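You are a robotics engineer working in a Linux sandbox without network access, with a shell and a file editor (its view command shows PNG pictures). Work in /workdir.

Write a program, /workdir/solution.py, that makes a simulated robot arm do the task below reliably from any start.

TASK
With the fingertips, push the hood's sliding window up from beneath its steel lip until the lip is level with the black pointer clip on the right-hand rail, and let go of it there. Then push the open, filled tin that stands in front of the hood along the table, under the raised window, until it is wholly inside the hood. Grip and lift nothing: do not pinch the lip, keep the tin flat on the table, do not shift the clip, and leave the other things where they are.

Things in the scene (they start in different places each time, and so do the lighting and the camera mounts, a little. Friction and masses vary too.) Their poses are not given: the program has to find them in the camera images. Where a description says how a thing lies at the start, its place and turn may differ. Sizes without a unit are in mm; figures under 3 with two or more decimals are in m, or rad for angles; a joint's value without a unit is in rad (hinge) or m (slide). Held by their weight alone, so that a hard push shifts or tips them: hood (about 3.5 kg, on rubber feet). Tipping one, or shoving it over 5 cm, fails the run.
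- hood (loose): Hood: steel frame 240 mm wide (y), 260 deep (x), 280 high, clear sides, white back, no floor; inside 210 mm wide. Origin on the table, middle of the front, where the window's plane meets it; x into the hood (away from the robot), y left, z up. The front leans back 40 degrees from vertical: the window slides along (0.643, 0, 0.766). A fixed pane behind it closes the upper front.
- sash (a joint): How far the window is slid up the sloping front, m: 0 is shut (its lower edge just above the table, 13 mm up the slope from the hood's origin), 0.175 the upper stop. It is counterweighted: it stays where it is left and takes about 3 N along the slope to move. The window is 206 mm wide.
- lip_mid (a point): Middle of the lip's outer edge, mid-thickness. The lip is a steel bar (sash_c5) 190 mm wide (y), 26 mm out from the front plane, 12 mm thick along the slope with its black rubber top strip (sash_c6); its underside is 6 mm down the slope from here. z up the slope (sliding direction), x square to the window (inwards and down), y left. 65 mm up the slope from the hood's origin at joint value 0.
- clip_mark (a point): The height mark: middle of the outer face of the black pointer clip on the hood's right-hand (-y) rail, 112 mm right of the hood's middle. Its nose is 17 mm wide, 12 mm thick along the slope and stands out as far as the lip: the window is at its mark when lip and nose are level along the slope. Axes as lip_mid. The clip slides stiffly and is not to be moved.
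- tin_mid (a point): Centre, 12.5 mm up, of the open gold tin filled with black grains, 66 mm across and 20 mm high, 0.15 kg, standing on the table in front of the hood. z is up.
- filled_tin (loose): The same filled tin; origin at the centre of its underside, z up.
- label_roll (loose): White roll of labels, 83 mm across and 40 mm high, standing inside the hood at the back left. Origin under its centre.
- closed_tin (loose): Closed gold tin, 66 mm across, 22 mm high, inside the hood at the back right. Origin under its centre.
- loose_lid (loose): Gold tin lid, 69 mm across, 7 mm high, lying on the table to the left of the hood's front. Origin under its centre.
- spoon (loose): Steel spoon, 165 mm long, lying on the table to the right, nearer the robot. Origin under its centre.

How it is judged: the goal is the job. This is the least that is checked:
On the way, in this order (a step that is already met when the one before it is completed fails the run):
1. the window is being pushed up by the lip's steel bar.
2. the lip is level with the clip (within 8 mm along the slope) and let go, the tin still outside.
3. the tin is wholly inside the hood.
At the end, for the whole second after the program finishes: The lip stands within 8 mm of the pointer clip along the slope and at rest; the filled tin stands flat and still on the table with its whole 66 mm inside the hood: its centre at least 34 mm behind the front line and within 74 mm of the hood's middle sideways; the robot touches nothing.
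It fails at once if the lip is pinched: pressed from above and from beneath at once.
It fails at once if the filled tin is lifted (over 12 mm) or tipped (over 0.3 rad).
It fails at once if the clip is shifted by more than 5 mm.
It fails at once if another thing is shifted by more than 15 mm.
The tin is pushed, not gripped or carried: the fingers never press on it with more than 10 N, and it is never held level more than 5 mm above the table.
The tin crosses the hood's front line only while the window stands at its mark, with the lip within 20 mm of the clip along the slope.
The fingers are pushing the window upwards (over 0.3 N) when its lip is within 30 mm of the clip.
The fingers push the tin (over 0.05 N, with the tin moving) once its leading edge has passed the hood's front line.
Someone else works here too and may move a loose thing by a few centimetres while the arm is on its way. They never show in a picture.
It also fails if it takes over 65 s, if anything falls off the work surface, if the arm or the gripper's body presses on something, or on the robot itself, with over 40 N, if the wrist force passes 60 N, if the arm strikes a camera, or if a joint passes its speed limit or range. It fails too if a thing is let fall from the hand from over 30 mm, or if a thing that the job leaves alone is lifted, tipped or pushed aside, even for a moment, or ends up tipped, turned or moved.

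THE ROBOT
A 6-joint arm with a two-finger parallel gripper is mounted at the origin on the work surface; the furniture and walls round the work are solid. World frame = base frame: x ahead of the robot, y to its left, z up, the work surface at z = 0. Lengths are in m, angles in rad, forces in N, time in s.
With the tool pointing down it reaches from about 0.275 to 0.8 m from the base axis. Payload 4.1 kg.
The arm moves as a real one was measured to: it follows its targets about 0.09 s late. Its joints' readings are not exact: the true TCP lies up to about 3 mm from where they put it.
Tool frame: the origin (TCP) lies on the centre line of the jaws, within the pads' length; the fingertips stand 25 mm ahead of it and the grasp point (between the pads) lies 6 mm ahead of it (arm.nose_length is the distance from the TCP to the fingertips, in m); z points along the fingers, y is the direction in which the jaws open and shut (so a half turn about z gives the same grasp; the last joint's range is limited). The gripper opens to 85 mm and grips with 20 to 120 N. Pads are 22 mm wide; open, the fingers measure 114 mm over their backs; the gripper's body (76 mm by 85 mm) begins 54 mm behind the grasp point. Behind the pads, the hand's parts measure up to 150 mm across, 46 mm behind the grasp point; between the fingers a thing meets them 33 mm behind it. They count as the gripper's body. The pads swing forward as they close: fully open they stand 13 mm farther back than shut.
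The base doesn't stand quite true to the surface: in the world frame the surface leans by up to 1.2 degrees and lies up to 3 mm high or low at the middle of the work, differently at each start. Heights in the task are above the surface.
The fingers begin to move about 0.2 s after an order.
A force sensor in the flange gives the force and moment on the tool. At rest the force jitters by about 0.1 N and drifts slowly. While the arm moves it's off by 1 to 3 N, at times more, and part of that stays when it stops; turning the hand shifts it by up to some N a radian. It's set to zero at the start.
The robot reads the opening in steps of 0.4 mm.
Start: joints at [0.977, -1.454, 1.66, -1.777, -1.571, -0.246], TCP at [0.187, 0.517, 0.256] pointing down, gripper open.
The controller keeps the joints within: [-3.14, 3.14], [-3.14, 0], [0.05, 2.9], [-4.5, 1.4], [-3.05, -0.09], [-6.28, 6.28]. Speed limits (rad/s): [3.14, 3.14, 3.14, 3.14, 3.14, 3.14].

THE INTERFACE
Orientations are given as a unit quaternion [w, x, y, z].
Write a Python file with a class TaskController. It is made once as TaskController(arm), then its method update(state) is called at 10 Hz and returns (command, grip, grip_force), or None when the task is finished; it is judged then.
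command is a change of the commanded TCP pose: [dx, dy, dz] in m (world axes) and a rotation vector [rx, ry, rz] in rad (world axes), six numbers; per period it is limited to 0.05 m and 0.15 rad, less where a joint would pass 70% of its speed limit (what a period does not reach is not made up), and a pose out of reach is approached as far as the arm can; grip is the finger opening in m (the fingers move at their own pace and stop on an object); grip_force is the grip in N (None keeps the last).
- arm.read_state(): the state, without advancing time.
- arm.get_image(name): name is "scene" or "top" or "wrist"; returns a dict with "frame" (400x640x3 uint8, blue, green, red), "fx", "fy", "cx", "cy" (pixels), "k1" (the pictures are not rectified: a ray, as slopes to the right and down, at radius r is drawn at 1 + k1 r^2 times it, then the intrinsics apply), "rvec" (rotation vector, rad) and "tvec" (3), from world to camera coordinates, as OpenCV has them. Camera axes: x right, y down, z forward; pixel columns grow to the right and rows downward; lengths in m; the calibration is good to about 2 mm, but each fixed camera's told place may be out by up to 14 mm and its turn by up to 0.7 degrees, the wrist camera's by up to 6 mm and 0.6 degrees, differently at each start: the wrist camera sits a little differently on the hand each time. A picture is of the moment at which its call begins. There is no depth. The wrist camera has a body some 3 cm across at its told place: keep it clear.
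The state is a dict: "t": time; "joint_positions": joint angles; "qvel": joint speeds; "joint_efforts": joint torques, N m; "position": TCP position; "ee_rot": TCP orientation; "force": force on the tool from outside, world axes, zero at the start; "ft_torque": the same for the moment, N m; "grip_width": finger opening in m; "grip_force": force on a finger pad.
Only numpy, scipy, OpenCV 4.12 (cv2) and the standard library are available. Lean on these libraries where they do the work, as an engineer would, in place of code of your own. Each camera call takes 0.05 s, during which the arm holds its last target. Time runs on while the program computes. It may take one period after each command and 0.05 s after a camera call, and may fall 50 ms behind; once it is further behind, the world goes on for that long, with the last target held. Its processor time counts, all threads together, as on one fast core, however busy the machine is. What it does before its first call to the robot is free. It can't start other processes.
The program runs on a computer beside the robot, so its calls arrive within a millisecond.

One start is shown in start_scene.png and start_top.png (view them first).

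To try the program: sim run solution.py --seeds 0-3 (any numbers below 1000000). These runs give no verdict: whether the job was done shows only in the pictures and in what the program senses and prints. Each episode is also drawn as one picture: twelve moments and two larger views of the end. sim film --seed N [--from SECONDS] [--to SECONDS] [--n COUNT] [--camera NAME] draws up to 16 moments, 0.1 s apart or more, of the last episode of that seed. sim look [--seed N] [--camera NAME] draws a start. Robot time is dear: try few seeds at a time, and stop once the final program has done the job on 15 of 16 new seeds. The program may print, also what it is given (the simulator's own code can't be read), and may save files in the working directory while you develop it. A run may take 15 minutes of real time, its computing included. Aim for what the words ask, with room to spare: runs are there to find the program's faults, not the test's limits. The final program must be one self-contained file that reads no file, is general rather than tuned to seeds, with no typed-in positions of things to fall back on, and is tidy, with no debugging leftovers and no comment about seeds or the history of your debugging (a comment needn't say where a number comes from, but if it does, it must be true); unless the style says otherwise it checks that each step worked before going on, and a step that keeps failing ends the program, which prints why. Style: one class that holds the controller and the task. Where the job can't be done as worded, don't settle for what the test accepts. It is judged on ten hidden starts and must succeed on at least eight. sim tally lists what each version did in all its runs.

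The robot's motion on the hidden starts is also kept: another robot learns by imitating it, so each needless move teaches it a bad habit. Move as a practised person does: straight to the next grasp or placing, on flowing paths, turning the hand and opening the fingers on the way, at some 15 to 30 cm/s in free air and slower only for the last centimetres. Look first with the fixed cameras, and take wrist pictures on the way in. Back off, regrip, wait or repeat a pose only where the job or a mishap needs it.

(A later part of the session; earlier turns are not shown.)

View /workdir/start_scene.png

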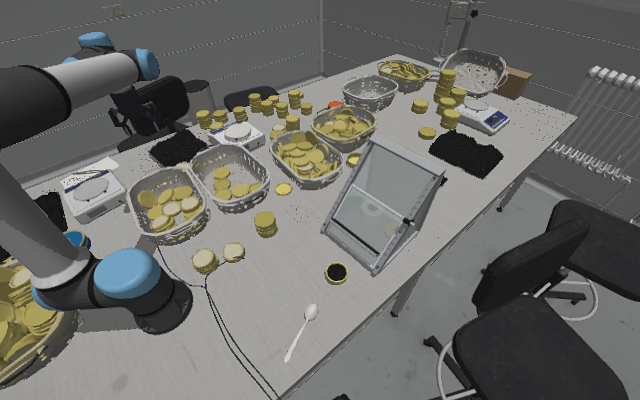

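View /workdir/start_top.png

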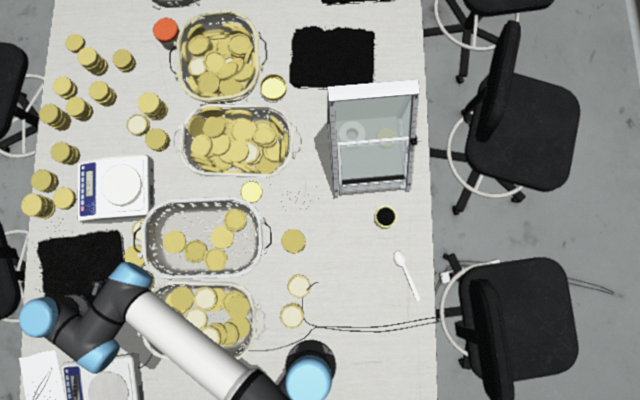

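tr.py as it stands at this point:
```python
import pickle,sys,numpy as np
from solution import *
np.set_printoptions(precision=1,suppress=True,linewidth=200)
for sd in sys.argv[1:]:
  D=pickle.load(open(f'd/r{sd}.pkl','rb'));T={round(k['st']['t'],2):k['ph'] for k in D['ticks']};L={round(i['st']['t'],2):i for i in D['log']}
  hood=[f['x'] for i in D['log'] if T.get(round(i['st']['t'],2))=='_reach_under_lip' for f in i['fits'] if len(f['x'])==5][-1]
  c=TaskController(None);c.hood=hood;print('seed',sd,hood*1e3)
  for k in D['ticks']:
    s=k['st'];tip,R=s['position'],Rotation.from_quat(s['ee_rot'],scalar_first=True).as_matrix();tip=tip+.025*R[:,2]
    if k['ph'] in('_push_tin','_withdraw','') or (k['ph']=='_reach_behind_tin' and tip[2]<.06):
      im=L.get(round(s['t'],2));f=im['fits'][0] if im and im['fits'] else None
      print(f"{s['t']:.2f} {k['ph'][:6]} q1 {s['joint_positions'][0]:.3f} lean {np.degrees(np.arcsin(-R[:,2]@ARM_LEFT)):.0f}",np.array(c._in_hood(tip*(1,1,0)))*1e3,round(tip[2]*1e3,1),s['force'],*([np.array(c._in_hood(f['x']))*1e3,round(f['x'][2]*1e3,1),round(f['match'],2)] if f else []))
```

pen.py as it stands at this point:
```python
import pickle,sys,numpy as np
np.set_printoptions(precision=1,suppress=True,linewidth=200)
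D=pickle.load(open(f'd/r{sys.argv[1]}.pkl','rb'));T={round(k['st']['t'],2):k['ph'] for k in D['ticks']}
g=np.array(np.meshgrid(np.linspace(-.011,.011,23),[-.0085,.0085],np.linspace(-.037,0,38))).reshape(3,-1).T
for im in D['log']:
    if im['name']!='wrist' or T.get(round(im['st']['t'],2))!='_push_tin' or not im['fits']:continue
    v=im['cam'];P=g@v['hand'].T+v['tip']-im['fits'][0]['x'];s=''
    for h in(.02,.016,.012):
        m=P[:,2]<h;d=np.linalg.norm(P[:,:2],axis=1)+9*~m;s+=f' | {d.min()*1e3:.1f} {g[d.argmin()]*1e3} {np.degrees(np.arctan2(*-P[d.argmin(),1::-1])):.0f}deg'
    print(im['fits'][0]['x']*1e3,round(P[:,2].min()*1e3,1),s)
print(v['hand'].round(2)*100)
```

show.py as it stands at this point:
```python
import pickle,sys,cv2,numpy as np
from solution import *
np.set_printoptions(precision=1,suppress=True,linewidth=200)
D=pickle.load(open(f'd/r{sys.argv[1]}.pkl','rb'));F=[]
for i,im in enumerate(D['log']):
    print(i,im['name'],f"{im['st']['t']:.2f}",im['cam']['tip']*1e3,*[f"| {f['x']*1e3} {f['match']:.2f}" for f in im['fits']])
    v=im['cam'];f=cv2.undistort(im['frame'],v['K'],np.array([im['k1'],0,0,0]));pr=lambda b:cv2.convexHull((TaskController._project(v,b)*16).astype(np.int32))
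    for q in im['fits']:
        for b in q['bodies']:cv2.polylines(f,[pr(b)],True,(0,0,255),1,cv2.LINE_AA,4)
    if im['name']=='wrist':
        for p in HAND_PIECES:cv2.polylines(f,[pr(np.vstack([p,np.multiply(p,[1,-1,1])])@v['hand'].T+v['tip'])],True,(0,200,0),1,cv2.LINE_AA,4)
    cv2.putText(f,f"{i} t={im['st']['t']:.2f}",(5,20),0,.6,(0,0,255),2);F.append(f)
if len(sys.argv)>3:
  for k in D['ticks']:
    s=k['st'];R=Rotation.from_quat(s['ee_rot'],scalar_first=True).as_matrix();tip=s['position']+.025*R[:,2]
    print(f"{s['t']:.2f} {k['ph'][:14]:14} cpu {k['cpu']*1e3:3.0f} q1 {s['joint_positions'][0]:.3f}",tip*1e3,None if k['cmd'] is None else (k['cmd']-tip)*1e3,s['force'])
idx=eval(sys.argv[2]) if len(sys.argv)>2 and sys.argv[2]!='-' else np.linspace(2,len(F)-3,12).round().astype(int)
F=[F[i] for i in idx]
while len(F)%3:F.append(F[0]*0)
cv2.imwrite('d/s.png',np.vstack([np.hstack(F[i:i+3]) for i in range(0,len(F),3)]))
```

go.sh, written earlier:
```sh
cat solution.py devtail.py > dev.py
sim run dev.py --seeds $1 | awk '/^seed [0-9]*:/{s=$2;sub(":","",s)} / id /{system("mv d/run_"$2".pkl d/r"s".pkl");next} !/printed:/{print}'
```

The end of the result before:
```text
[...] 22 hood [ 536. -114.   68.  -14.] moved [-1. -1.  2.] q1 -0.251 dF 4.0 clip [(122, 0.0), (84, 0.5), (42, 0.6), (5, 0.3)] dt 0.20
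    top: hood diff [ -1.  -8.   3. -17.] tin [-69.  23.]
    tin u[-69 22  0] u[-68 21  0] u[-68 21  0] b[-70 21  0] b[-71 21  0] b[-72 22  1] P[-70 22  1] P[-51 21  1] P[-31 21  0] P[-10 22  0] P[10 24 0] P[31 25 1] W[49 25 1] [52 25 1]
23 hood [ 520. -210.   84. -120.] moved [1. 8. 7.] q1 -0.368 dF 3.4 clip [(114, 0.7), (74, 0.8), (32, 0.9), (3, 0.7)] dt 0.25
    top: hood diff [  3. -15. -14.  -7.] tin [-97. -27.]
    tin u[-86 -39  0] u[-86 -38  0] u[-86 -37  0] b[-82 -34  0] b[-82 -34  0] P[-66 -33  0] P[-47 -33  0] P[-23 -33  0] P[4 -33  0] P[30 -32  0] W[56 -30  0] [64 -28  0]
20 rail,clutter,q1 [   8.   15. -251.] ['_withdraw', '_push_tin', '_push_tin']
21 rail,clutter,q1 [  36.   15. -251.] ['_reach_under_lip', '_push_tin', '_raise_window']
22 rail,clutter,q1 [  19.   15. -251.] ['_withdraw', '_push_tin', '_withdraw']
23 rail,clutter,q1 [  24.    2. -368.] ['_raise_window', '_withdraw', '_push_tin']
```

```bash
cd /workdir; python3 tr.py 21 23 | grep -v _reach; for k in 21 23; do python3 pen.py $k; done; python3 show.py 21 "range(len(F)-11,len(F)-2)" | sed -n 2p
```

View /workdir/d/s.png

```text
seed 21 [ 587.9 -121.6   81.7 -113.6    0.1]
7.25 _push_ q1 -0.249 lean 40 [-128.5  -48.9] 19.7 [-1.2 -2.7  1.1]
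7.35 _push_ q1 -0.251 lean 40 [-126.8  -49.7] 18.6 [-1.7 -3.2  1.4]
7.45 _push_ q1 -0.251 lean 40 [-123.1  -49.8] 18.5 [-1.6 -3.3  1.1]
7.55 _push_ q1 -0.251 lean 40 [-119.1  -49.8] 18.6 [-1.7 -3.   1.5]
7.65 _push_ q1 -0.250 lean 40 [-113.9  -49.6] 18.5 [-2.5 -2.8  1.5] [-75.2 -40.7] 2.0 0.8
7.80 _push_ q1 -0.250 lean 40 [-104.8  -49.4] 18.6 [-2.9 -2.7  1.4]
7.90 _push_ q1 -0.250 lean 39 [-95.6 -49.2] 18.8 [-2.  -2.6  1.2] [-57.9 -41.4] 2.3 0.82
8.05 _push_ q1 -0.250 lean 39 [-84.9 -49.4] 18.8 [-2.8 -3.   1.2]
8.15 _push_ q1 -0.251 lean 39 [-75.5 -50.6] 18.8 [-1.6 -2.6  0.8] [-38.5 -43.8] 2.3 0.82
8.30 _push_ q1 -0.250 lean 39 [-64.6 -51.9] 18.8 [-2.5 -2.3  2. ]
8.40 _push_ q1 -0.251 lean 39 [-54.9 -55.2] 18.8 [-1.7 -2.9  2. ] [-18.5 -48. ] 2.3 0.81
8.55 _push_ q1 -0.251 lean 40 [-43.3 -59. ] 18.8 [-2.9 -2.2  2.4]
8.65 _push_ q1 -0.251 lean 40 [-33.  -61.7] 18.7 [-2.3 -3.   1.2] [  3.7 -52.3] 2.1 0.78
8.80 _push_ q1 -0.251 lean 40 [-20.8 -64.6] 18.7 [-3.3 -2.8  1.8]
8.90 _push_ q1 -0.251 lean 41 [-10.1 -66.7] 18.7 [-2.3 -3.   2. ] [ 26.1 -54.9] 2.1 0.76
9.05 _push_ q1 -0.251 lean 41 [  2.2 -69.3] 18.7 [-3.  -2.9  2. ]
9.15 _withd q1 -0.251 lean 41 [ 12.  -71.5] 18.8 [-1.3 -2.2  2.1] [ 46.8 -56.3] 2.1 0.69
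9.30 _withd q1 -0.251 lean 42 [ 17.5 -73.8] 18.9 [-0.8 -3.3  1.8]
9.40 _withd q1 -0.251 lean 42 [ 12.5 -73.3] 19.3 [-0.4 -3.3  1.1]
9.50 _withd q1 -0.250 lean 42 [  3.3 -71.2] 21.1 [-0.1 -3.3  1.6]
9.60 _withd q1 -0.243 lean 42 [ -8.5 -66.6] 25.2 [-0.4 -3.8  0.8]
9.70 _withd q1 -0.233 lean 42 [-19.  -60.7] 30.7 [-0.4 -2.7  1.1]
9.80 _withd q1 -0.224 lean 42 [-25.8 -55.8] 35.1 [-1.8 -2.9  1.2]
9.90  q1 -0.219 lean 42 [-29.1 -53.1] 37.6 [-0.9 -3.1  1.2] [ 51.7 -56.5] 2.1 0.85
seed 23 [ 520.3 -210.4   84.5 -119.7   -2.7]
7.75 _push_ q1 -0.365 lean 62 [-130.1  -55.5] 19.0 [-10.1  -1.7   3.3]
7.85 _push_ q1 -0.368 lean 62 [-129.1  -57.1] 17.1 [-11.3  -2.2   3.9]
7.95 _push_ q1 -0.364 lean 62 [-125.6  -56.2] 16.9 [-10.9  -1.8   3.8]
8.05 _push_ q1 -0.359 lean 62 [-121.8  -54.9] 17.0 [-10.7  -2.2   3.4]
8.15 _push_ q1 -0.351 lean 62 [-116.9  -53.3] 16.9 [-11.5  -2.3   4.1] [-66.2 -33.5] 0.0 0.58
8.30 _push_ q1 -0.342 lean 62 [-107.7  -51.6] 16.9 [-12.3  -1.2   3.8]
8.40 _push_ q1 -0.338 lean 62 [-97.4 -52.2] 16.9 [-10.8  -2.1   3.6] [-46.6 -33.2] 0.0 0.57
8.55 _push_ q1 -0.332 lean 62 [-85.4 -52.2] 16.9 [-12.3  -1.7   3.8]
8.65 _push_ q1 -0.327 lean 62 [-73.8 -52.6] 16.9 [-10.9  -1.6   3.6] [-22.8 -33.3] 0.0 0.57
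8.80 _push_ q1 -0.321 lean 62 [-60.  -52.5] 16.8 [-12.4  -2.5   3.6]
8.90 _push_ q1 -0.317 lean 62 [-46.9 -51.8] 16.8 [-10.   -2.1   2.9] [  4.2 -33.2] 0.0 0.57
9.05 _push_ q1 -0.319 lean 60 [-32.  -50.7] 16.6 [-11.2  -2.    1.9]
9.15 _push_ q1 -0.327 lean 57 [-19.2 -49.7] 16.4 [-10.3  -2.3   1.6] [ 30.2 -32.1] 0.0 0.56
9.30 _push_ q1 -0.341 lean 54 [ -4.2 -48.6] 16.5 [-10.9  -3.2   2.1]
9.40 _withd q1 -0.352 lean 51 [  8.3 -48.1] 16.6 [-10.9  -3.3   1.6] [ 55.8 -29.8] 0.0 0.58
9.55 _withd q1 -0.358 lean 50 [ 17.  -48.2] 17.1 [-9.8 -3.3  1.8]
9.65 _withd q1 -0.355 lean 50 [ 12.3 -47.5] 17.5 [-9.6 -3.6  1.7]
9.75 _withd q1 -0.345 lean 52 [  3.2 -45. ] 19.4 [-9.  -3.6  2.2]
9.85 _withd q1 -0.324 lean 54 [ -7.9 -39.6] 23.3 [-9.4 -3.6  1.7]
9.95 _withd q1 -0.301 lean 56 [-17.2 -32.7] 28.3 [-10.5  -2.7   1.9]
10.05  q1 -0.284 lean 57 [-22.7 -27.3] 32.4 [-9.9 -3.4  2. ] [ 64.  -27.8] 0.0 0.84
[ 475.9 -149.8    2. ] 6.8  | 32.6 [-8.  -8.5  0. ] -4deg | 32.6 [-8.  -8.5  0. ] -4deg | 32.6 [-9.  -8.5  0. ] -5deg
[ 493.2 -152.5    2.3] 6.7  | 31.9 [-5.  -8.5  0. ] -3deg | 31.9 [-5.  -8.5  0. ] -3deg | 32.0 [-9.  -8.5  0. ] -8deg
[ 512.2 -157.1    2.3] 6.9  | 31.1 [-3.  -8.5  0. ] -2deg | 31.1 [-4.  -8.5  0. ] -4deg | 31.4 [-9.  -8.5  0. ] -10deg
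[ 531.6 -163.5    2.3] 6.8  | 30.6 [-4.  -8.5  0. ] -2deg | 30.6 [-4.  -8.5  0. ] -2deg | 30.7 [-9.  -8.5  0. ] -9deg
[ 553.  -170.3    2.1] 6.9  | 30.6 [-9.  -8.5  0. ] -4deg | 30.6 [-9.  -8.5  0. ] -4deg | 30.6 [-9.  -8.5  0. ] -4deg
[ 574.9 -175.5    2.1] 6.8  | 30.2 [-11.   -8.5   0. ] -2deg | 30.2 [-11.   -8.5   0. ] -2deg | 30.2 [-11.   -8.5   0. ] -2deg
[[ -6. -97.  23.]
 [-67. -13. -73.]
 [ 74. -20. -64.]]
[ 413.8 -231.5    0. ] 7.0  | 39.3 [-11.   -8.5 -23. ] -13deg | 39.6 [-11.   -8.5 -18. ] -7deg | 41.3 [-11.   -8.5  -9. ] 4deg
[ 433.3 -233.5    0. ] 7.0  | 39.6 [-11.   -8.5 -22. ] -13deg | 39.7 [-11.   -8.5 -18. ] -8deg | 41.2 [-11.   -8.5  -9. ] 3deg
[ 457.  -236.5    0. ] 7.0  | 39.8 [-11.   -8.5 -23. ] -14deg | 40.0 [-11.   -8.5 -18. ] -8deg | 41.5 [-11.   -8.5  -9. ] 3deg
[ 483.8 -239.6    0. ] 6.9  | 40.0 [-11.   -8.5 -21. ] -12deg | 40.2 [-11.   -8.5 -17. ] -7deg | 41.5 [-11.   -8.5  -9. ] 2deg
[ 509.7 -241.6    0. ] 6.4  | 39.9 [-11.   -8.5 -14. ] -6deg | 39.9 [-11.   -8.5 -14. ] -6deg | 40.4 [-11.   -8.5  -7. ] 2deg
[[-16. -98. -10.]
 [-51.  17. -84.]
 [ 84.  -8. -53.]]
1 wrist 0.05 [187.5 517.  231.3] | [-1.8 -0.2  0.7] 0.61
```

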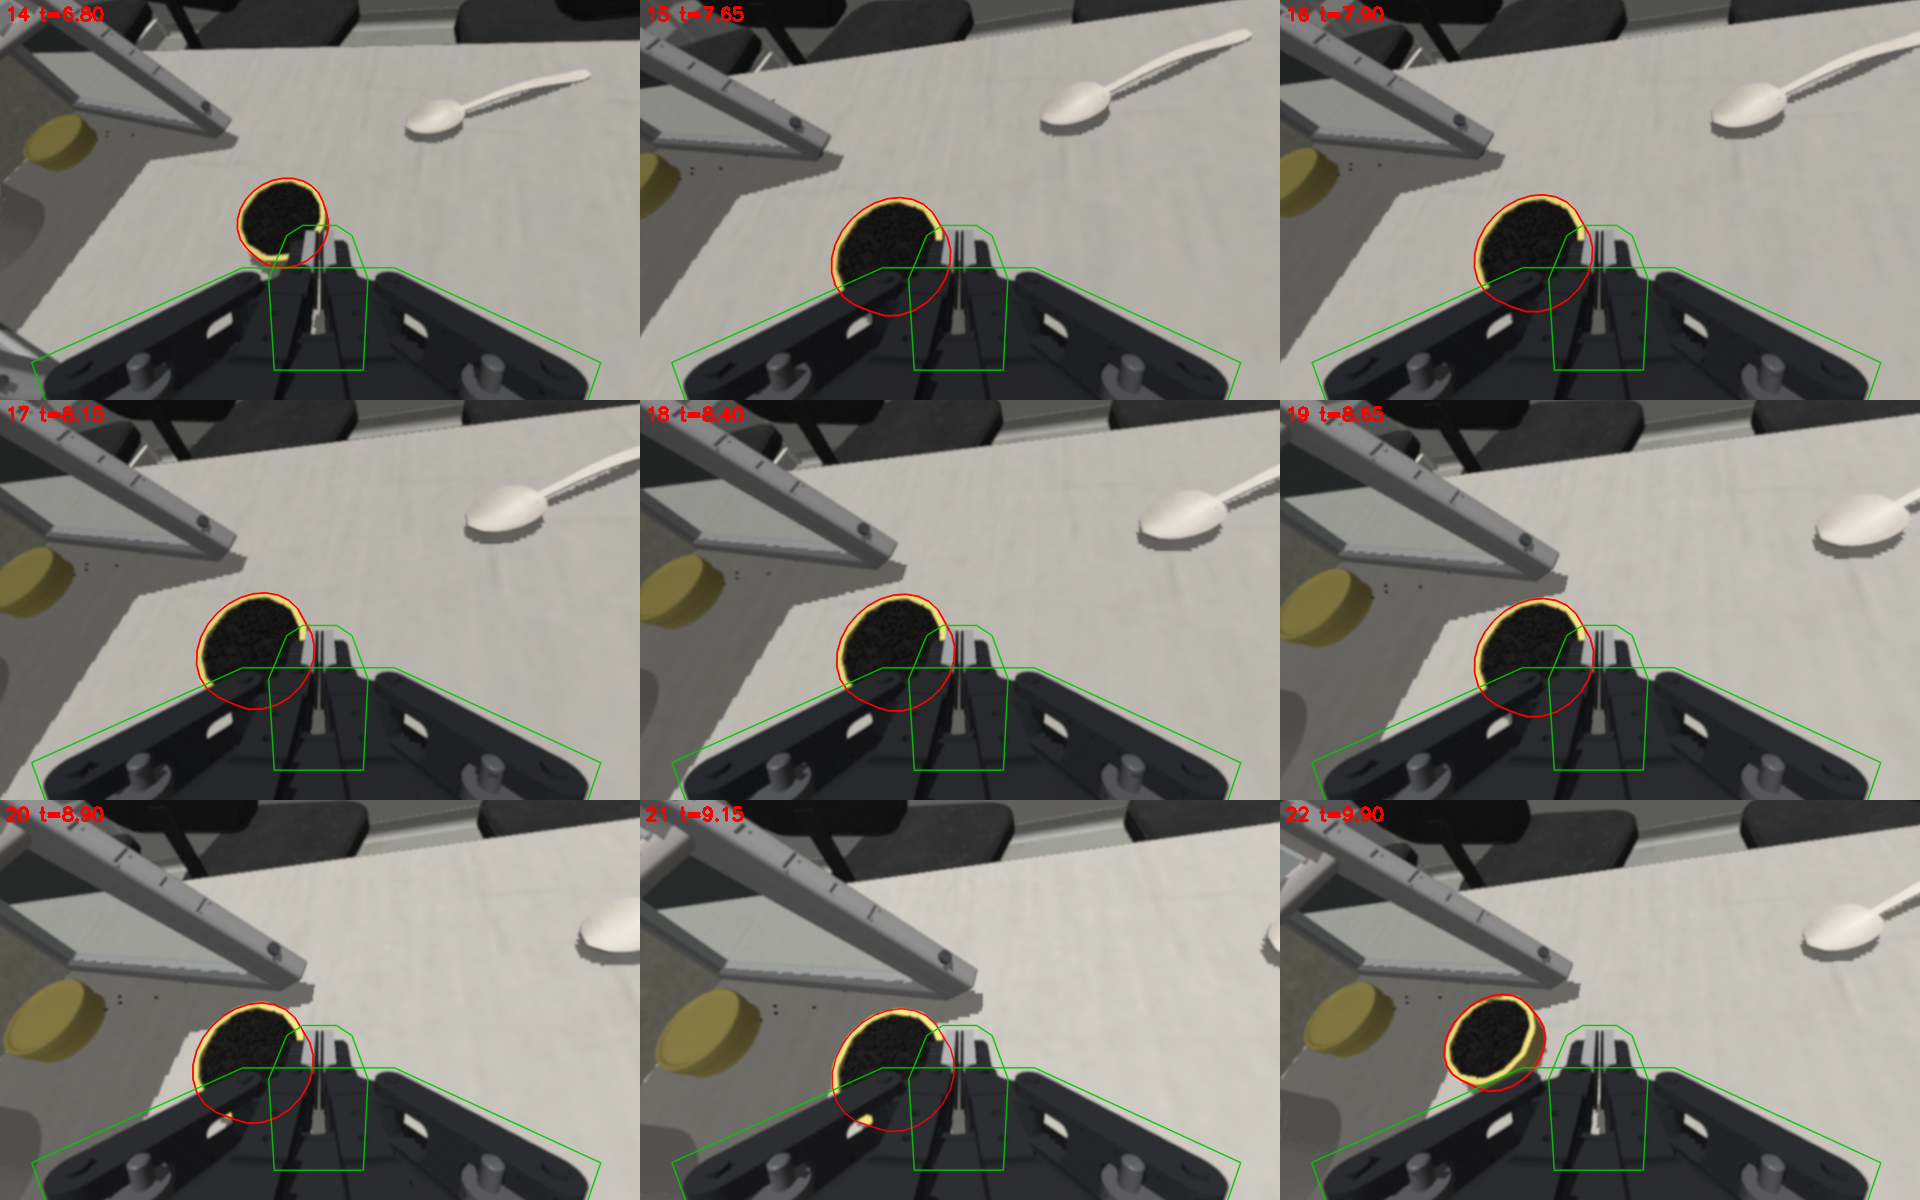

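```bash
cd /workdir && cat solution.py
```

```bash
cd /workdir && cat go.sh devtail.py tr.py sm.py; sim tally
```

```text
"""Slide the hood's window up to its clip, then push the filled tin in under it.

The fixed cameras give a first fix.  The wrist camera, whose mount is calibrated on the
finger pads, refines it on the way in and guides both pushes, made with shut fingertips.

The arm's shoulder can strike the basket beside the base when the base joint turns far to
the right.  So the wrist is kept to the left of the work and the hand leans in from there.
"""
from itertools import product

import cv2
import numpy as np
from scipy.spatial.transform import Rotation
from scipy.special import softmax

UP = np.array([0.0, 0.0, 1.0])

# Hood frame: x into the hood, y left, z up.
SLOPE = np.array([0.643, 0.0, 0.766])       # the way the window slides
OUTWARD = np.array([-0.766, 0.0, 0.643])    # square to the window, out of the hood
LEFT = np.array([0.0, 1.0, 0.0])
LIP_OUT = 0.026                             # lip's outer edge from the window's plane
LIP_HALF = 0.006                            # half the lip's thickness
LIP_HEIGHT = 0.07                           # above the table, the window about shut
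LIP_LENGTH = 0.19
CLIP_SIDE = -0.112
# Boxes about lip_mid or clip_mark, as ranges (outward, left, up the slope).
STRIP_BOX = ((-0.0245, -0.0005), (-0.0945, 0.0945), (0.0055, 0.006))
NOSE_BOX = ((-0.020, 0.0), (-0.0085, 0.0085), (-0.006, 0.006))
TIN_RADIUS, TIN_HEIGHT = 0.033, 0.020

# Hand and arm.
PAD_HALF, PAD_LENGTH, PAD_RUBBER = 0.011, 0.0375, 0.002
TIP_HALF = 0.008                            # half the shut fingertips' thickness
OPEN_SETBACK = 0.013                        # open pads stand this much farther back
GRIP, GRIP_FORCE = 0.001, 20.0
WRIST_TO_TIP = 0.273                        # fingertips from the wrist's centre
WRIST_OFFSET = 0.1333                       # wrist's centre to the left of the arm's plane
BASE_LIMIT = -0.25                          # base angle at which the shoulder is still clear
ARM_LEFT = np.array([-np.sin(BASE_LIMIT), np.cos(BASE_LIMIT), 0.0])
WRIST_LINK = 0.1                            # from the wrist's centre to the forearm's end
WRIST_HEIGHT = 0.142                        # forearm's end clears the clutter at this height
TABLE_LEAN = np.radians(62)                 # any flatter and the hand nears the table
RAIL_LEAN = np.radians(49)                  # any flatter in the hood and it nears the left rail
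# Points on the backs of the shut pads, from the tip in tool axes.
PAD_BACKS = np.array(list(product(np.linspace(-0.01, 0.01, 11), (-0.006, 0.006),
                                  np.linspace(-0.008, -0.002, 4))))
# Convex pieces that cover the shut hand in the wrist picture: (x, half width, z) from the tip.
HAND_PIECES = (((0.012, 0.009, 0.001), (0.012, 0.016, -0.012), (0.012, 0.018, -0.05),
                (-0.03, 0.018, -0.05)),
               ((0.013, 0.029, -0.044), (0.016, 0.064, -0.09), (-0.03, 0.064, -0.09)))

# The job.
PUSH_SIDE = 0.06                            # where the lip is pushed, left of its middle
PUSH_DEPTH = 0.017                          # how far the fingertips reach under it
GAP = 0.010                                 # left before a thing is touched
STAND_OFF = 0.04                            # the hand waits here for a thing it has not seen
TIP_CLEARANCE = 0.007                       # above the table while pushing the tin
TIN_DEPTH = 0.053                           # goal for the tin's centre behind the front line
LEVEL = 0.003                               # lip counts as level within this
FORCE_LIMIT = 14.0                          # a sudden change of force that means a collision
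PERIOD = 0.1
FREE_SPEED, LIP_SPEED, TIN_SPEED, TOUCH_SPEED = 0.30, 0.14, 0.10, 0.04
ACCELERATION = 0.45
TURN_SPEED = 1.0
TRIES = 3
BLUR = 0.3                                  # pixels by which an outline may grow or shrink


class TaskController:
    def __init__(self, arm):
        self.arm = arm
        self.state = None
        self.tip = self.hand = None         # commanded fingertip position and hand rotation
        self.speed = 0.0
        self.force_zero = np.zeros(3)       # follows the force sensor's drift
        self.maps = {}
        self.mount = np.zeros(3)            # wrist camera's true place less its told one
        self.lip = None                     # lip_mid's x, y and z, the hood's yaw and roll
        self.hood = None                    # self.lip as it was before the window moved
        self.rise = None                    # from the lip to the clip, along the slope
        self.tin = None                     # centre of the tin's underside
        self.skew = np.zeros(3)             # where the tin is really pushed, less where expected
        self.steps = self._task()

    def update(self, state):
        self.state = state
        try:
            return next(self.steps, None)
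        except RuntimeError as why:
            print(f"Stopped at {state['t']:.1f} s: {why}")
            return None

    # ------------------------------------------------------------------ pictures

    def _view(self, name):
        """Take a picture; return it rectified, with its camera and where the fingertips were."""
        tip, hand = self._tool_pose(self.arm.read_state())
        image = self.arm.get_image(name)
        K = np.array([[image["fx"], 0, image["cx"]], [0, image["fy"], image["cy"]], [0, 0, 1]])
        if name not in self.maps:
            self.maps[name] = cv2.initUndistortRectifyMap(
                K, np.array([image["k1"], 0, 0, 0]), None, K, image["frame"].shape[1::-1],
                cv2.CV_32FC1)
        frame = cv2.remap(image["frame"], *self.maps[name], cv2.INTER_LINEAR)
        black, light = np.percentile(frame[::4, ::4].mean(2), [2, 80])
        R = cv2.Rodrigues(np.asarray(image["rvec"], float))[0]
        view = {"K": K, "R": R, "at": -R.T @ np.ravel(image["tvec"]), "tip": tip, "hand": hand,
                "free": np.ones(frame.shape[:2], np.uint8)}
        # Things are told apart in the picture's own tones, edges are placed in linear light.
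        for prefix, gamma in (("", 1.0), ("linear ", 2.2)):
            tones = ((np.arange(256) / light) ** gamma).astype(np.float32)
            blue, green, red = cv2.split(cv2.LUT(frame, tones))
            span = float(1 - (black / light) ** gamma)
            view[prefix + "dark"] = (1 - (blue + green + red) / 3) / span
            view[prefix + "gold"] = 2 * (np.minimum(red, green) - blue)
        if name == "wrist":
            view["at"] += hand @ self.mount
            for piece in HAND_PIECES:
                corners = np.vstack([piece, np.multiply(piece, [1, -1, 1])]) @ hand.T + tip
                outline = cv2.convexHull(self._project(view, corners).astype(np.int32))
                cv2.fillConvexPoly(view["free"], outline, 0)
        return view

    @staticmethod
    def _project(view, points):
        pixels = (points - view["at"]) @ (view["K"] @ view["R"]).T
        return pixels[:, :2] / np.maximum(pixels[:, 2:], 1e-3)

    @staticmethod
    def _rays(view, pixels):
        return np.c_[pixels, np.ones(len(pixels))] @ np.linalg.inv(view["K"]).T @ view["R"]

    def _blobs(self, view, z):
        """Black patches, as if lying at height z: (pixels, centre, width, length, yaw)."""
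        for level in (0.67, 0.8, 0.52):
            mask = (view["dark"] > level).astype(np.uint8) & view["free"]
            count, labels, stats, _ = cv2.connectedComponentsWithStats(mask)
            for i in range(1, count):
                left, top, width, height, area = stats[i]
                if not 15 < area < 20000:
                    continue
                box = labels[top:top + height, left:left + width]
                pixels = np.argwhere(box == i)[:, ::-1] + (left, top)
                rays = self._rays(view, pixels)
                if rays[:, 2].max() > -0.1:
                    continue
                points = view["at"] + rays * ((z - view["at"][2]) / rays[:, 2:])
                centre, size, angle = cv2.minAreaRect(points[:, :2].astype(np.float32))
                across = np.radians(angle + 90 * (size[0] > size[1]))
                yaw = (across + np.pi / 2) % np.pi - np.pi / 2
                yield pixels, np.r_[centre, z], min(size), max(size), yaw

    def _fit(self, view, channel, shape, start, doubt, reaches):
        """Fit the outlines of the convex bodies shape(x) to where a channel falls off.

        start and doubt are the prior's mean and spread; reaches are the search ranges in
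        pixels, one for each round.  Returns x and the share of the outline that matched.
        """
        x = start.copy()
        for reach in reaches:
            bodies = shape(x)
            corners = self._project(view, np.vstack(bodies))
            if np.abs(corners).max() > 2000:
                return start, 0.0
            first, last, base = [], [], 0
            for body in bodies:
                hull = cv2.convexHull(corners[base:base + len(body)].astype(np.float32),
                                      returnPoints=False).ravel() + base
                first += list(hull)
                last += list(np.roll(hull, -1))
                base += len(body)
            sides = corners[last] - corners[first]
            lengths = np.linalg.norm(sides, axis=1)
            counts = np.clip(np.round(lengths / 2), 1, 12).astype(int)
            side = np.repeat(np.arange(len(counts)), counts)
            share = np.concatenate([np.linspace(0, 1, n + 4)[2:-2] for n in counts])[:, None]
            first, last = np.take(first, side), np.take(last, side)
            normals = sides[side, ::-1] * (1, -1) / lengths[side, None]

            def samples(params):
                pixels = self._project(view, np.vstack(shape(params)))
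                return (1 - share) * pixels[first] + share * pixels[last]

            points = samples(x)
            offsets, found, visible = self._edges(view, channel, points, normals, reach)
            # The last unknown is how far blur has grown or shrunk the whole outline.
            jacobian = np.stack([((samples(x + 1e-4 * e) - points) * normals).sum(1) / 1e-4
                                 for e in np.eye(len(x))] + [np.ones(len(points))], axis=1)
            prior = np.diag(np.r_[doubt, BLUR] ** -2)
            miss = offsets
            for scale in np.geomspace(2 * reach, max(reach / 3, 1.0), 4):
                weighted = jacobian.T * (found / (1 + (miss / scale) ** 2) ** 2)
                change = np.linalg.solve(prior + weighted @ jacobian,
                                         weighted @ offsets + prior @ np.r_[start - x, 0])
                miss = offsets - jacobian @ change
            x = x + change[:-1]
        return x, (found & (np.abs(miss) < 1.5)).sum() / max(visible.sum(), 0.6 * len(points))

    @staticmethod
    def _edges(view, channel, points, normals, reach):
        """Along each normal, the offset of the steepest fall from a high value."""
        steps = np.arange(-reach - 3, reach + 4)
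        grid = (points[:, None] + steps[:, None] * normals[:, None]).astype(np.float32)
        profile = cv2.remap(view[channel], grid, None, cv2.INTER_LINEAR)
        linear = cv2.remap(view["linear " + channel], grid, None, cv2.INTER_LINEAR)
        free = cv2.remap(view["free"], grid, None, cv2.INTER_NEAREST)[:, 3:-3] > 0
        fall = linear[:, 1:-3] - linear[:, 3:-1]
        before, here, after = fall[:, :-2], fall[:, 1:-1], fall[:, 2:]
        peaks = free & (here > before) & (here >= after) & (here > 0.03)
        rank = peaks * np.sqrt(np.abs(here)) * np.clip(profile[:, 1:-5], 0, 1) ** 3
        best = np.arange(len(points)), rank.argmax(1)
        bend = np.maximum(2 * here[best] - before[best] - after[best], 1e-6)
        found = rank[best] > 0
        offsets = best[1] - reach + found * 0.5 * (after[best] - before[best]) / bend
        return offsets, found, free[:, reach]

    # ------------------------------------------------------------------ things

    @staticmethod
    def _axes(lip):
        return Rotation.from_euler("ZX", lip[3:]).as_matrix()

    def _hood_box(self, lip, box, offset=0.0):
        corners = np.array(list(product(*box))) @ np.array([OUTWARD, LEFT, SLOPE]) + offset
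        return corners @ self._axes(lip).T + lip[:3]

    @staticmethod
    def _tin_shape(tin):
        angles = np.linspace(0, 2 * np.pi, 24, endpoint=False)
        ring = tin + (TIN_RADIUS - 0.0005) * np.c_[np.cos(angles), np.sin(angles), 0 * angles]
        return [np.vstack([ring, ring + TIN_HEIGHT * UP])]

    def _calibrate_mount(self):
        """Find the wrist camera's place on the hand from the open pads in its picture."""
        view = self._view("wrist")
        view["free"][:] = 1
        half = self.state["grip_width"] / 2
        pads = [np.array(list(product((-PAD_HALF, PAD_HALF),
                                      (sign * half, sign * (half + PAD_RUBBER)),
                                      (-OPEN_SETBACK, -OPEN_SETBACK - PAD_LENGTH))))
                for sign in (-1, 1)]
        mount, match = self._fit(
            view, "dark", lambda x: [(pad - x) @ view["hand"].T + view["tip"] for pad in pads],
            np.zeros(3), (0.004, 0.004, 0.004), (14, 8, 4, 2))
        if match > 0.45:
            self.mount = mount
        return match > 0.45

    def _find_lip(self, view, z):
        """Rough pose of the lip: a black bar of its length that lies across the table."""
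        for _, centre, width, length, yaw in self._blobs(view, z - 0.003):
            if (abs(length - LIP_LENGTH) < 0.025 and 0.006 < width < 0.04 and abs(yaw) < 0.6
                    and centre[0] > 0 and 0.275 < np.hypot(*centre[:2]) < 0.8):
                lip = np.r_[centre, yaw, 0.0]
                lip[:3] += centre - self._hood_box(lip, STRIP_BOX).mean(0)
                return lip
        return None

    def _find_clip(self, view):
        """Rough distance up the slope from the lip to the black patch on the right rail."""
        axes = self._axes(self.lip)
        rail = self.lip[:3] + axes @ (CLIP_SIDE * LEFT - 0.011 * OUTWARD)
        for pixels, _, width, length, _ in self._blobs(view, self.lip[2] + 0.1):
            if width > 0.01 and length < 0.045:
                ray = self._rays(view, pixels).mean(0)
                (rise, _), miss = np.linalg.lstsq(
                    np.c_[axes @ SLOPE, -ray], view["at"] - rail, rcond=None)[:2]
                if miss[0] < 0.012 ** 2 and 0.04 < rise < 0.2:
                    return rise
        return None

    def _find_tin(self, view, near, span):
        """Rough place of the tin within span of `near`: black grains inside a gold rim."""
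        cell = 0.002
        rim = int(TIN_RADIUS / cell)
        half = int(span / cell) + rim
        corner = near + (-half * cell, -half * cell, TIN_HEIGHT)
        warp = view["K"] @ view["R"] @ np.c_[(cell, 0, 0), (0, cell, 0), corner - view["at"]]
        gold, dark, free = (
            cv2.warpPerspective(view[name], warp, (2 * half + 1,) * 2,
                                flags=cv2.INTER_LINEAR | cv2.WARP_INVERSE_MAP).astype(np.float32)
< truncated lines 283-360 >
... / 2
        self.tin = tin
        return True

    def _in_hood(self, point):
        """A point on the table: its depth behind the hood's front line, and to the left."""
        x, y, z = (point - self.hood[:3]) @ self._axes(self.hood) + LIP_OUT * OUTWARD
        return x - z * SLOPE[0] / SLOPE[2], y

    # ------------------------------------------------------------------ hand poses

    def _tool_pose(self, state):
        hand = Rotation.from_quat(state["ee_rot"], scalar_first=True).as_matrix()
        return state["position"] + self.arm.nose_length * hand[:, 2], hand

    @staticmethod
    def _unit(vector):
        return vector / np.linalg.norm(vector)

    def _lean(self, tip):
        """The sideways lean that keeps the base joint within BASE_LIMIT, as far as it fits."""
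        needed = np.arcsin(np.clip((WRIST_OFFSET - tip @ ARM_LEFT) / WRIST_TO_TIP, -1, 1))
        depth, _ = self._in_hood(tip * (1, 1, 0))
        return min(needed, np.interp(depth, (-0.045, 0.01), (TABLE_LEAN, RAIL_LEAN)))

    def _hand_for(self, tip, across=None):
        """Hand that leans sideways as it must and points as far forward as the arm allows.

        The fingers' side that faces the camera is parallel to `across`, if that is given.
        """
        lean = max(self._lean(tip), 0.0)
        length = WRIST_TO_TIP * np.cos(lean)
        above_clutter = (np.arccos(min((WRIST_HEIGHT - tip[2]) / np.hypot(length, WRIST_LINK), 1))
                         - np.arctan2(WRIST_LINK, length))
        clear_of_base = np.interp(tip[0], (0.33, 0.45), (0.15, 0.63))
        pitch = min(above_clutter, clear_of_base)
        if across is None:
            pitch = min(pitch, 0.1 + 0.8 * lean)
        z = (np.cos(lean) * (np.sin(pitch) * np.cross(ARM_LEFT, UP) - np.cos(pitch) * UP)
             - np.sin(lean) * ARM_LEFT)
        if across is None:
            # Rolling lifts the leading knuckle from the rail, but hides the tin on a flat hand.
            roll = np.interp(lean, (0.8, TABLE_LEAN), (0.26, 0.03))
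            across = Rotation.from_rotvec(roll * z).apply(np.cross(UP, z))
        x = self._unit(np.cross(z, across))
        return np.column_stack([x, np.cross(z, x), z])

    def _blend(self, first, last, share, tip):
        """The hand part of the way between two rotations, leaning enough for this place."""
        turn = Rotation.from_matrix(last @ first.T).as_rotvec()
        hand = Rotation.from_rotvec(turn * share).as_matrix() @ first
        lacking = self._lean(tip) + np.arcsin(hand[:, 2] @ ARM_LEFT)
        axis = self._unit(np.cross(ARM_LEFT, hand[:, 2]))
        return Rotation.from_rotvec(axis * max(lacking, 0)).as_matrix() @ hand

    def _under_lip(self, hand):
        """Fingertip position at which the fingers' side just meets the lip's lower edge."""
        axes = self._axes(self.lip)
        slope, outward = axes @ SLOPE, axes @ OUTWARD
        edge = self.lip[:3] + axes @ (PUSH_SIDE * LEFT - LIP_HALF * SLOPE)
        inward = PUSH_DEPTH - np.abs(outward @ hand[:, :2]) @ (PAD_HALF, TIP_HALF)
        down = (PAD_HALF - inward * outward @ hand[:, 0]) / (slope @ hand[:, 0])
        return edge - inward * outward - down * slope

    def _tin_contact(self, hand):
        """The fingertips' height for pushing the tin, and their points that lie below its rim."""
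        height = TIP_CLEARANCE + np.abs(hand[2, :2]) @ (PAD_HALF, TIP_HALF)
        points = PAD_BACKS @ hand.T
        return height, points[points[:, 2] + height < TIN_HEIGHT - 0.001] * (1, 1, 0) + self.skew

    def _behind_tin(self, heading, hand):
        """Fingertip position at which the fingers just meet the tin, to push it this way."""
        height, points = self._tin_contact(hand)
        foremost = softmax(points @ heading / 0.0007) @ points
        return self.tin - TIN_RADIUS * heading - foremost + height * UP

    def _predict_tin(self, tip, hand, move):
        """Let the tin give way to the fingertips as they move on from `tip`."""
        spokes = (self.tin - tip - self._tin_contact(hand)[1]) * (1, 1, 0)
        lengths = np.linalg.norm(spokes, axis=1)
        normal = spokes[lengths.argmin()] / lengths.min()
        self.tin = self.tin + normal * max(move @ normal - max(lengths.min() - TIN_RADIUS, 0), 0)

    def _tin_route(self):
        """Heading and distance from the tin to its place in the hood.

        Right of the middle the hand has more room, so far as it need not lean more for it.
        """
        axes = self._axes(self.hood)
        depth, side = self._in_hood(self.tin)
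        middle = self.hood[:3] + axes @ (-0.02, 0, 0)
        spare = middle @ ARM_LEFT + WRIST_TO_TIP * np.sin(RAIL_LEAN - 0.14) - WRIST_OFFSET
        lane = np.clip(-spare, -0.035, 0.012)
        lane = np.clip(side, lane, max(lane, np.interp(spare, (0.03, 0.07), (-0.015, 0.02))))
        remaining = TIN_DEPTH - depth
        way = axes @ (max(remaining, 0.07), lane - side, 0)
        return self._unit(way * (1, 1, 0)), remaining

    # ------------------------------------------------------------------ motion

    def _step(self, tip, hand):
        """Command one period's move; give up if the hand meets something."""
        move = tip - self.tip - self.arm.nose_length * (hand - self.hand)[:, 2]
        turn = Rotation.from_matrix(hand @ self.hand.T).as_rotvec()
        self.tip, self.hand = tip, hand
        yield np.r_[move, turn], GRIP, GRIP_FORCE
        force = self.state["force"] - self.force_zero
        self.force_zero += 0.1 * force
        if np.linalg.norm(force) > FORCE_LIMIT:
            yield np.r_[0.01 * self._unit(force) - move, np.zeros(3)], GRIP, GRIP_FORCE
            raise RuntimeError(f"the hand met something with {np.linalg.norm(force):.0f} N")

    def _advance(self, remaining, top_speed, end_speed):
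        """Distance to cover this period, speeding up and slowing down evenly."""
        gain = ACCELERATION * PERIOD
        braking = np.sqrt(end_speed ** 2 + 2 * ACCELERATION * max(remaining, 0) + gain ** 2 / 4)
        self.speed = min(self.speed + gain, top_speed, max(braking - gain / 2, end_speed))
        return min(self.speed * PERIOD, max(remaining, 0))

    def _glide(self, plan, watch=None, watch_range=0.0, what=None):
        """Follow the Bezier curve that plan() gives, with the hand it gives, as both change.

        watch(view) gets wrist pictures on the way in; it must succeed before the curve's end.
        """
        origin, first = self.tip, self.hand
        controls, last = plan()
        grid = np.linspace(0, 1, 200)
        basis = np.column_stack([(1 - grid) ** 3, 3 * grid * (1 - grid) ** 2,
                                 3 * grid ** 2 * (1 - grid), grid ** 3])
        phase, ticks, failures = 0.0, 0, 0
        misses = 2 if watch else 0          # two in a row mean that the goal is not in sight
        while True:
            wanted, wanted_hand = plan()
            shift = np.linalg.norm(wanted - controls, axis=1).max()
            gain = 1.0 if shift < 0.002 else min(0.6, 0.008 / shift)
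            controls = controls + gain * (wanted - controls)
            last = self._blend(last, wanted_hand, gain, controls[-1])
            curve = basis @ np.vstack([origin, controls])
            arc = np.r_[0, np.cumsum(np.linalg.norm(np.diff(curve, axis=0), axis=1))]
            done = np.interp(phase, grid, arc)
            # Stay short of a goal that is out of sight, or that the curve has yet to catch up with.
            held = STAND_OFF if misses >= 2 else min(2 * (1 - gain) * shift, STAND_OFF)
            turn = max(Rotation.from_matrix(last @ first.T).magnitude(), 1e-3)
            top_speed = min(FREE_SPEED, TURN_SPEED * arc[-1] / (1.3 * turn))
            done += self._advance(arc[-1] - held - done, top_speed, TOUCH_SPEED / 2)
            phase = np.interp(done, arc, grid)
            tip = np.array([np.interp(phase, grid, axis) for axis in curve.T])
            share = np.clip((done / arc[-1] - 0.02) / 0.95, 0, 1)
            share -= 0.2 * np.sin(2 * np.pi * share) / (2 * np.pi)
            yield from self._step(tip, self._blend(first, last, share, tip))
            remaining = arc[-1] - done
            if remaining < 1e-4 and gain == 1.0:
                return
            ticks += 1
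            if 0.012 < remaining < watch_range and ticks >= 2:
                ticks, misses = 0, 0 if watch(self._view("wrist")) else misses + 1
                failures += misses >= 2 and remaining < STAND_OFF + 0.005
                if failures >= TRIES:
                    raise RuntimeError(f"the wrist camera does not find {what}")

    # ------------------------------------------------------------------ the task

    def _task(self):
        self.tip, self.hand = self._tool_pose(self.state)
        if not any(self._find_all(self._view(name)) for name in ("top", "scene") * TRIES):
            raise RuntimeError("the fixed cameras do not show the lip, the clip and the tin")
        if not any(self._calibrate_mount() for _ in range(TRIES)):
            raise RuntimeError("the wrist camera does not find the finger pads")
        yield from self._reach_under_lip()
        yield from self._raise_window()
        self._recheck_tin()
        leave = self._axes(self.lip) @ (0.08 * OUTWARD - 0.015 * SLOPE)
        for _ in range(TRIES):
            yield from self._reach_behind_tin(leave)
            yield from self._push_tin()
            yield from self._withdraw()
            depth, side = self._in_hood(self.tin)
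            if depth > TIN_RADIUS + 0.007 and abs(side) < 0.068:
                print(f"Done: lip {-1e3 * self.rise:+.1f} mm from the clip, tin's centre"
                      f" {1e3 * depth:.0f} mm inside and {1e3 * side:+.0f} mm to the left.")
                return
            leave = 0.02 * UP
        raise RuntimeError("the tin does not get wholly inside the hood")

    def _reach_under_lip(self):
        start = self.tip

        def plan():
            axes = self._axes(self.lip)
            hand = self._hand_for(self.lip[:3] + axes @ (PUSH_SIDE * LEFT - 0.03 * SLOPE
                                                         - PUSH_DEPTH * OUTWARD), axes @ LEFT)
            end = self._under_lip(hand) - GAP * axes @ SLOPE
            above = end - 0.2 * hand[:, 2]
            over = (start + above) / 2 + (0.06, 0, 0)
            over[2] = start[2] + 0.04
            return np.array([over, above, end]), hand

        yield from self._glide(plan, self._watch_both, 0.27, "the lip")

    def _raise_window(self):
        """Push the lip up the slope until the pictures show it level with the clip."""
        slope = self._axes(self.lip) @ SLOPE
        ease = 0.015 * self._axes(self.lip) @ OUTWARD   # so that friction does not press the hood
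        start, self.speed = self.tip, 0.0
        mark = self._under_lip(self.hand) @ slope + self.rise
        tick = 0
        for _ in range(TRIES):
            while mark - self.tip @ slope > 0.0005:
                touching = (self.tip - start) @ slope > GAP
                step = self._advance(mark - self.tip @ slope,
                                     LIP_SPEED if touching else TOUCH_SPEED, 0.015)
                yield from self._step(self.tip + step * (slope + ease), self.hand)
                tick += touching
                if tick % 3 == 2 and mark - self.tip @ slope > 0.005:
                    view = self._view("wrist")
                    if self._watch_lip(view, pushing=True):
                        mark = view["tip"] @ slope + self.rise
                if (self.tip - start) @ slope > 0.19:
                    raise RuntimeError("the lip does not follow the fingers")
            view = self._view("wrist")
            if self._watch_lip(view, pushing=True):
                mark = view["tip"] @ slope + self.rise
                excess = self.tip @ slope - mark
                if excess > 2 * LEVEL:
                    raise RuntimeError("the lip has passed the clip")
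                if excess > -LEVEL:
                    self.rise = -excess
                    return
        raise RuntimeError("the lip is not seen to come level with the clip")

    def _reach_behind_tin(self, leave):
        start = self.tip

        def plan():
            heading, _ = self._tin_route()
            end = self.tin
            for _ in range(3):
                hand = self._hand_for(end)
                end = self._behind_tin(heading, hand) - GAP * heading
            above = end - 0.1 * hand[:, 2] + 0.02 * (UP - heading)
            return np.array([start + leave, above, end]), hand

        def watch(view):
            seen = self._watch_tin(view)
            if not seen and view["tip"][2] < 0.08:
                self._recheck_tin()
            return seen

        self.speed = 0.0
        yield from self._glide(plan, watch, 0.12, "the tin")

    def _push_tin(self):
        """Push the tin home, steering the fingertips to stay behind its centre."""
        start, failures = self.tip, 0
        for tick in range(80):
            heading, remaining = self._tin_route()
            if remaining < 0.001:
                return
            touching = (self.tip - start) @ heading > GAP
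            offset = self._behind_tin(heading, self.hand) - self.tip
            step = self._advance(remaining + max(offset @ heading, 0),
                                 TIN_SPEED if touching else TOUCH_SPEED, 0.02)
            steer = np.clip(0.8 * (offset - offset @ heading * heading), -0.005, 0.005)
            tip = self.tip + step * heading + steer
            self._predict_tin(self.tip, self.hand, tip - self.tip)
            yield from self._step(tip, self._blend(self.hand, self._hand_for(tip), 0.7, tip))
            if touching and tick % 2:
                view = self._view("wrist")
                lag = (self.tip - view["tip"]) * (1, 1, 0)
                self.tin = expected = self.tin - lag
                failures = 0 if self._watch_tin(view, pushing=True) else failures + 1
                sideways = np.cross(UP, heading)
                drift = (self.tin - expected) @ sideways
                self.skew = sideways * np.clip(self.skew @ sideways - 0.6 * drift, -0.007, 0.007)
                self._predict_tin(view["tip"], view["hand"], lag)
                if failures >= TRIES:
                    raise RuntimeError("the wrist camera has lost the tin")
        raise RuntimeError("the tin does not reach its place")

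    def _withdraw(self):
        """Take the fingers clear of the tin and the hood, and see where the tin stands."""
        hand = self.hand
        away = (self.tip - np.outer((0.015, 0.03, 0.04), self._axes(self.hood)[:, 0])
                - np.outer((0.0, 0.01, 0.03), hand[:, 2]))
        self.speed = 0.0
        yield from self._glide(lambda: (away, hand))
        if not any(self._watch_tin(self._view("wrist")) for _ in range(TRIES)):
            raise RuntimeError("the wrist camera has lost the tin")
```

```text
cat solution.py devtail.py > dev.py
sim run dev.py --seeds $1 | awk '/^seed [0-9]*:/{s=$2;sub(":","",s)} / id /{system("mv d/run_"$2".pkl d/r"s".pkl");next} !/printed:/{print}'

import pickle, zlib, time
np.set_printoptions(precision=4, suppress=True, linewidth=200)
_Base = TaskController
class _Arm:
    def __init__(s, arm, log): s.arm, s.log, s.nose_length = arm, log, arm.nose_length
    def read_state(s): s.st = s.arm.read_state(); return s.st
    def get_image(s, n):
        im = s.arm.get_image(n); s.log.append(dict(im, name=n, st=s.st, fits=[])); return im
class TaskController(_Base):
    def __init__(s, arm):
        s.log, s.ticks = [], []
        super().__init__(_Arm(arm, s.log))
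    def _view(s, n):
        v = super()._view(n); s.log[-1]['cam'] = {k: v[k] for k in ('K', 'R', 'at', 'tip', 'hand')}; return v
    def _fit(s, view, ch, shape, start, info, reaches):
        r = super()._fit(view, ch, shape, start, info, reaches)
        s.log[-1]['fits'].append(dict(start=start.copy(), x=r[0].copy(), match=r[1], bodies=shape(r[0])))
        return r
    def update(s, st):
        t = time.process_time(); cmd = None if s.tip is None else s.tip.copy()
        out = super().update(st)
        g = s.steps.gi_yieldfrom
        s.ticks.append(dict(st=st, cmd=cmd, ph=g.__name__ if g else '', cpu=time.process_time() - t, out=out, rise=s.rise))
        if len(s.ticks) == 1: s.id = '%08x' % zlib.crc32(s.log[0]['tvec'].tobytes()); print('id', s.id)
        if out is None:
            for n in ('top', 'scene'): s._view(n)
            pickle.dump(dict(log=s.log, ticks=s.ticks), open(f'd/run_{s.id}.pkl', 'wb'))
        return out
import pickle,sys,numpy as np
from solution import *
np.set_printoptions(precision=1,suppress=True,linewidth=200)
for sd in sys.argv[1:]:
  D=pickle.load(open(f'd/r{sd}.pkl','rb'));T={round(k['st']['t'],2):k['ph'] for k in D['ticks']};L={round(i['st']['t'],2):i for i in D['log']}
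  hood=[f['x'] for i in D['log'] if T.get(round(i['st']['t'],2))=='_reach_under_lip' for f in i['fits'] if len(f['x'])==5][-1]
  c=TaskController(None);c.hood=hood;print('seed',sd,hood*1e3)
  for k in D['ticks']:
    s=k['st'];tip,R=s['position'],Rotation.from_quat(s['ee_rot'],scalar_first=True).as_matrix();tip=tip+.025*R[:,2]
    if k['ph'] in('_push_tin','_withdraw','') or (k['ph']=='_reach_behind_tin' and tip[2]<.06):
      im=L.get(round(s['t'],2));f=im['fits'][0] if im and im['fits'] else None
      print(f"{s['t']:.2f} {k['ph'][:6]} q1 {s['joint_positions'][0]:.3f} lean {np.degrees(np.arcsin(-R[:,2]@ARM_LEFT)):.0f}",np.array(c._in_hood(tip*(1,1,0)))*1e3,round(tip[2]*1e3,1),s['force'],*([np.array(c._in_hood(f['x']))*1e3,round(f['x'][2]*1e3,1),round(f['match'],2)] if f else []))
import pickle,sys,numpy as np,cv2
from t1 import *
np.set_printoptions(precision=0,suppress=True,linewidth=220)
F=[]
for sd in sys.argv[1:]:
  D=pickle.load(open(f'd/r{sd}.pkl','rb'));T={round(k['st']['t'],2):k['ph'] for k in D['ticks']};ph=lambda i:T.get(round(i['st']['t'],2))
  H=[f['x'] for i in D['log'] if ph(i)=='_reach_under_lip' for f in i['fits'] if len(f['x'])==5 and f['match']>.75];c=TaskController(None);c.hood=H[-1]
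  tins=[(ph(i),i['fits'][0]) for i in D['log'] if i['fits'] and len(i['fits'][0]['bodies'][0])==48]
  f=np.array([k['st']['force'] for k in D['ticks']]);cl=[i['fits'][1] for i in D['log'] if ph(i) in('_raise_window','_reach_behind_tin') and len(i['fits'])==2 and len(i['fits'][0]['x'])==5]
  print(sd,'hood',H[-1][:4]*1e3,'moved',(H[-1]-H[0])[:3]*1e3,'q1 %.3f dF %.1f'%(min(k['st']['joint_positions'][0] for k in D['ticks']),np.linalg.norm(np.diff(f,axis=0),axis=1).max()),'clip',[(round(q['x'][0]*1e3),round(float(q['match']),1)) for q in cl],'dt %.2f'%np.diff([k['st']['t'] for k in D['ticks']]).max())
  e=mk({'top':D['log'][0]},D['log'][0]['st']);e._find_all(e._view('top'));print('    top: hood diff',(e.hood-H[-1])[:4]*1e3,'tin',np.array(e._in_hood(e.tin))*1e3)
  print('    tin',*[f"{p[7:8] if p.startswith('_reach') else p[1:2].upper()}{np.r_[c._in_hood(q['x']),q['x'][2]]*1e3}".replace('.','').replace('  ',' ').replace('[ ','[') for p,q in tins])
  a,b=D['log'][0]['frame'],D['log'][-2]['frame'];s=D['log'][-1]['frame']
  F.append(np.hstack([cv2.resize(x,(400,400),interpolation=cv2.INTER_CUBIC) for x in(a[80:300,240:460],b[80:300,240:460],s[140:320,280:460])]));cv2.putText(F[-1],sd,(5,25),0,.8,(0,0,255),2)
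F=[cv2.resize(f,(990,330)) for f in F]
if len(F)%2:F.append(F[0]*0)
cv2.imwrite('d/s.png',np.vstack([np.hstack(F[i:i+2]) for i in range(0,len(F),2)]))
versions 1-7: 24 runs
version 8, probe.py: 20 runs, on seeds 0-19; peak wrist force 0 N, highest fall 0 mm, largest shift of a thing to be left alone 0 mm
version 9, dev.py: 1 runs, on seeds 6; peak wrist force 5 N, highest fall 0 mm, largest shift of a thing to be left alone 0 mm
version 10, dev.py: 1 runs, on seeds 6; peak wrist force 28 N, highest fall 0 mm, largest shift of a thing to be left alone 3 mm
version 11, dev.py: 1 runs, on seeds 6; peak wrist force 5 N, highest fall 0 mm, largest shift of a thing to be left alone 0 mm
version 12, dev.py: 4 runs, on seeds 0-3; peak wrist force 9 N, highest fall 0 mm, largest shift of a thing to be left alone 0 mm
version 13, dev.py: 6 runs, on seeds 1-2,8-11; peak wrist force 8 N, highest fall 0 mm, largest shift of a thing to be left alone 0 mm
version 14, dev.py: 4 runs, on seeds 2,4-5,8; peak wrist force 7 N, highest fall 0 mm, largest shift of a thing to be left alone 0 mm
version 15, dev.py: 4 runs, on seeds 2-3,8-9; peak wrist force 7 N, highest fall 0 mm, largest shift of a thing to be left alone 0 mm
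version 16, dev.py: 8 runs, on seeds 12-19; peak wrist force 5 N, highest fall 0 mm, largest shift of a thing to be left alone 0 mm
version 17, dev.py: 2 runs, on seeds 2,8; peak wrist force 5 N, highest fall 0 mm, largest shift of a thing to be left alone 0 mm
version 18, dev.py: 2 runs, on seeds 20-21; peak wrist force 5 N, highest fall 0 mm, largest shift of a thing to be left alone 0 mm
version 19, dev.py: 2 runs, on seeds 22-23; peak wrist force 5 N, highest fall 0 mm, largest shift of a thing to be left alone 0 mm
The program as it stands hasn't run.
```

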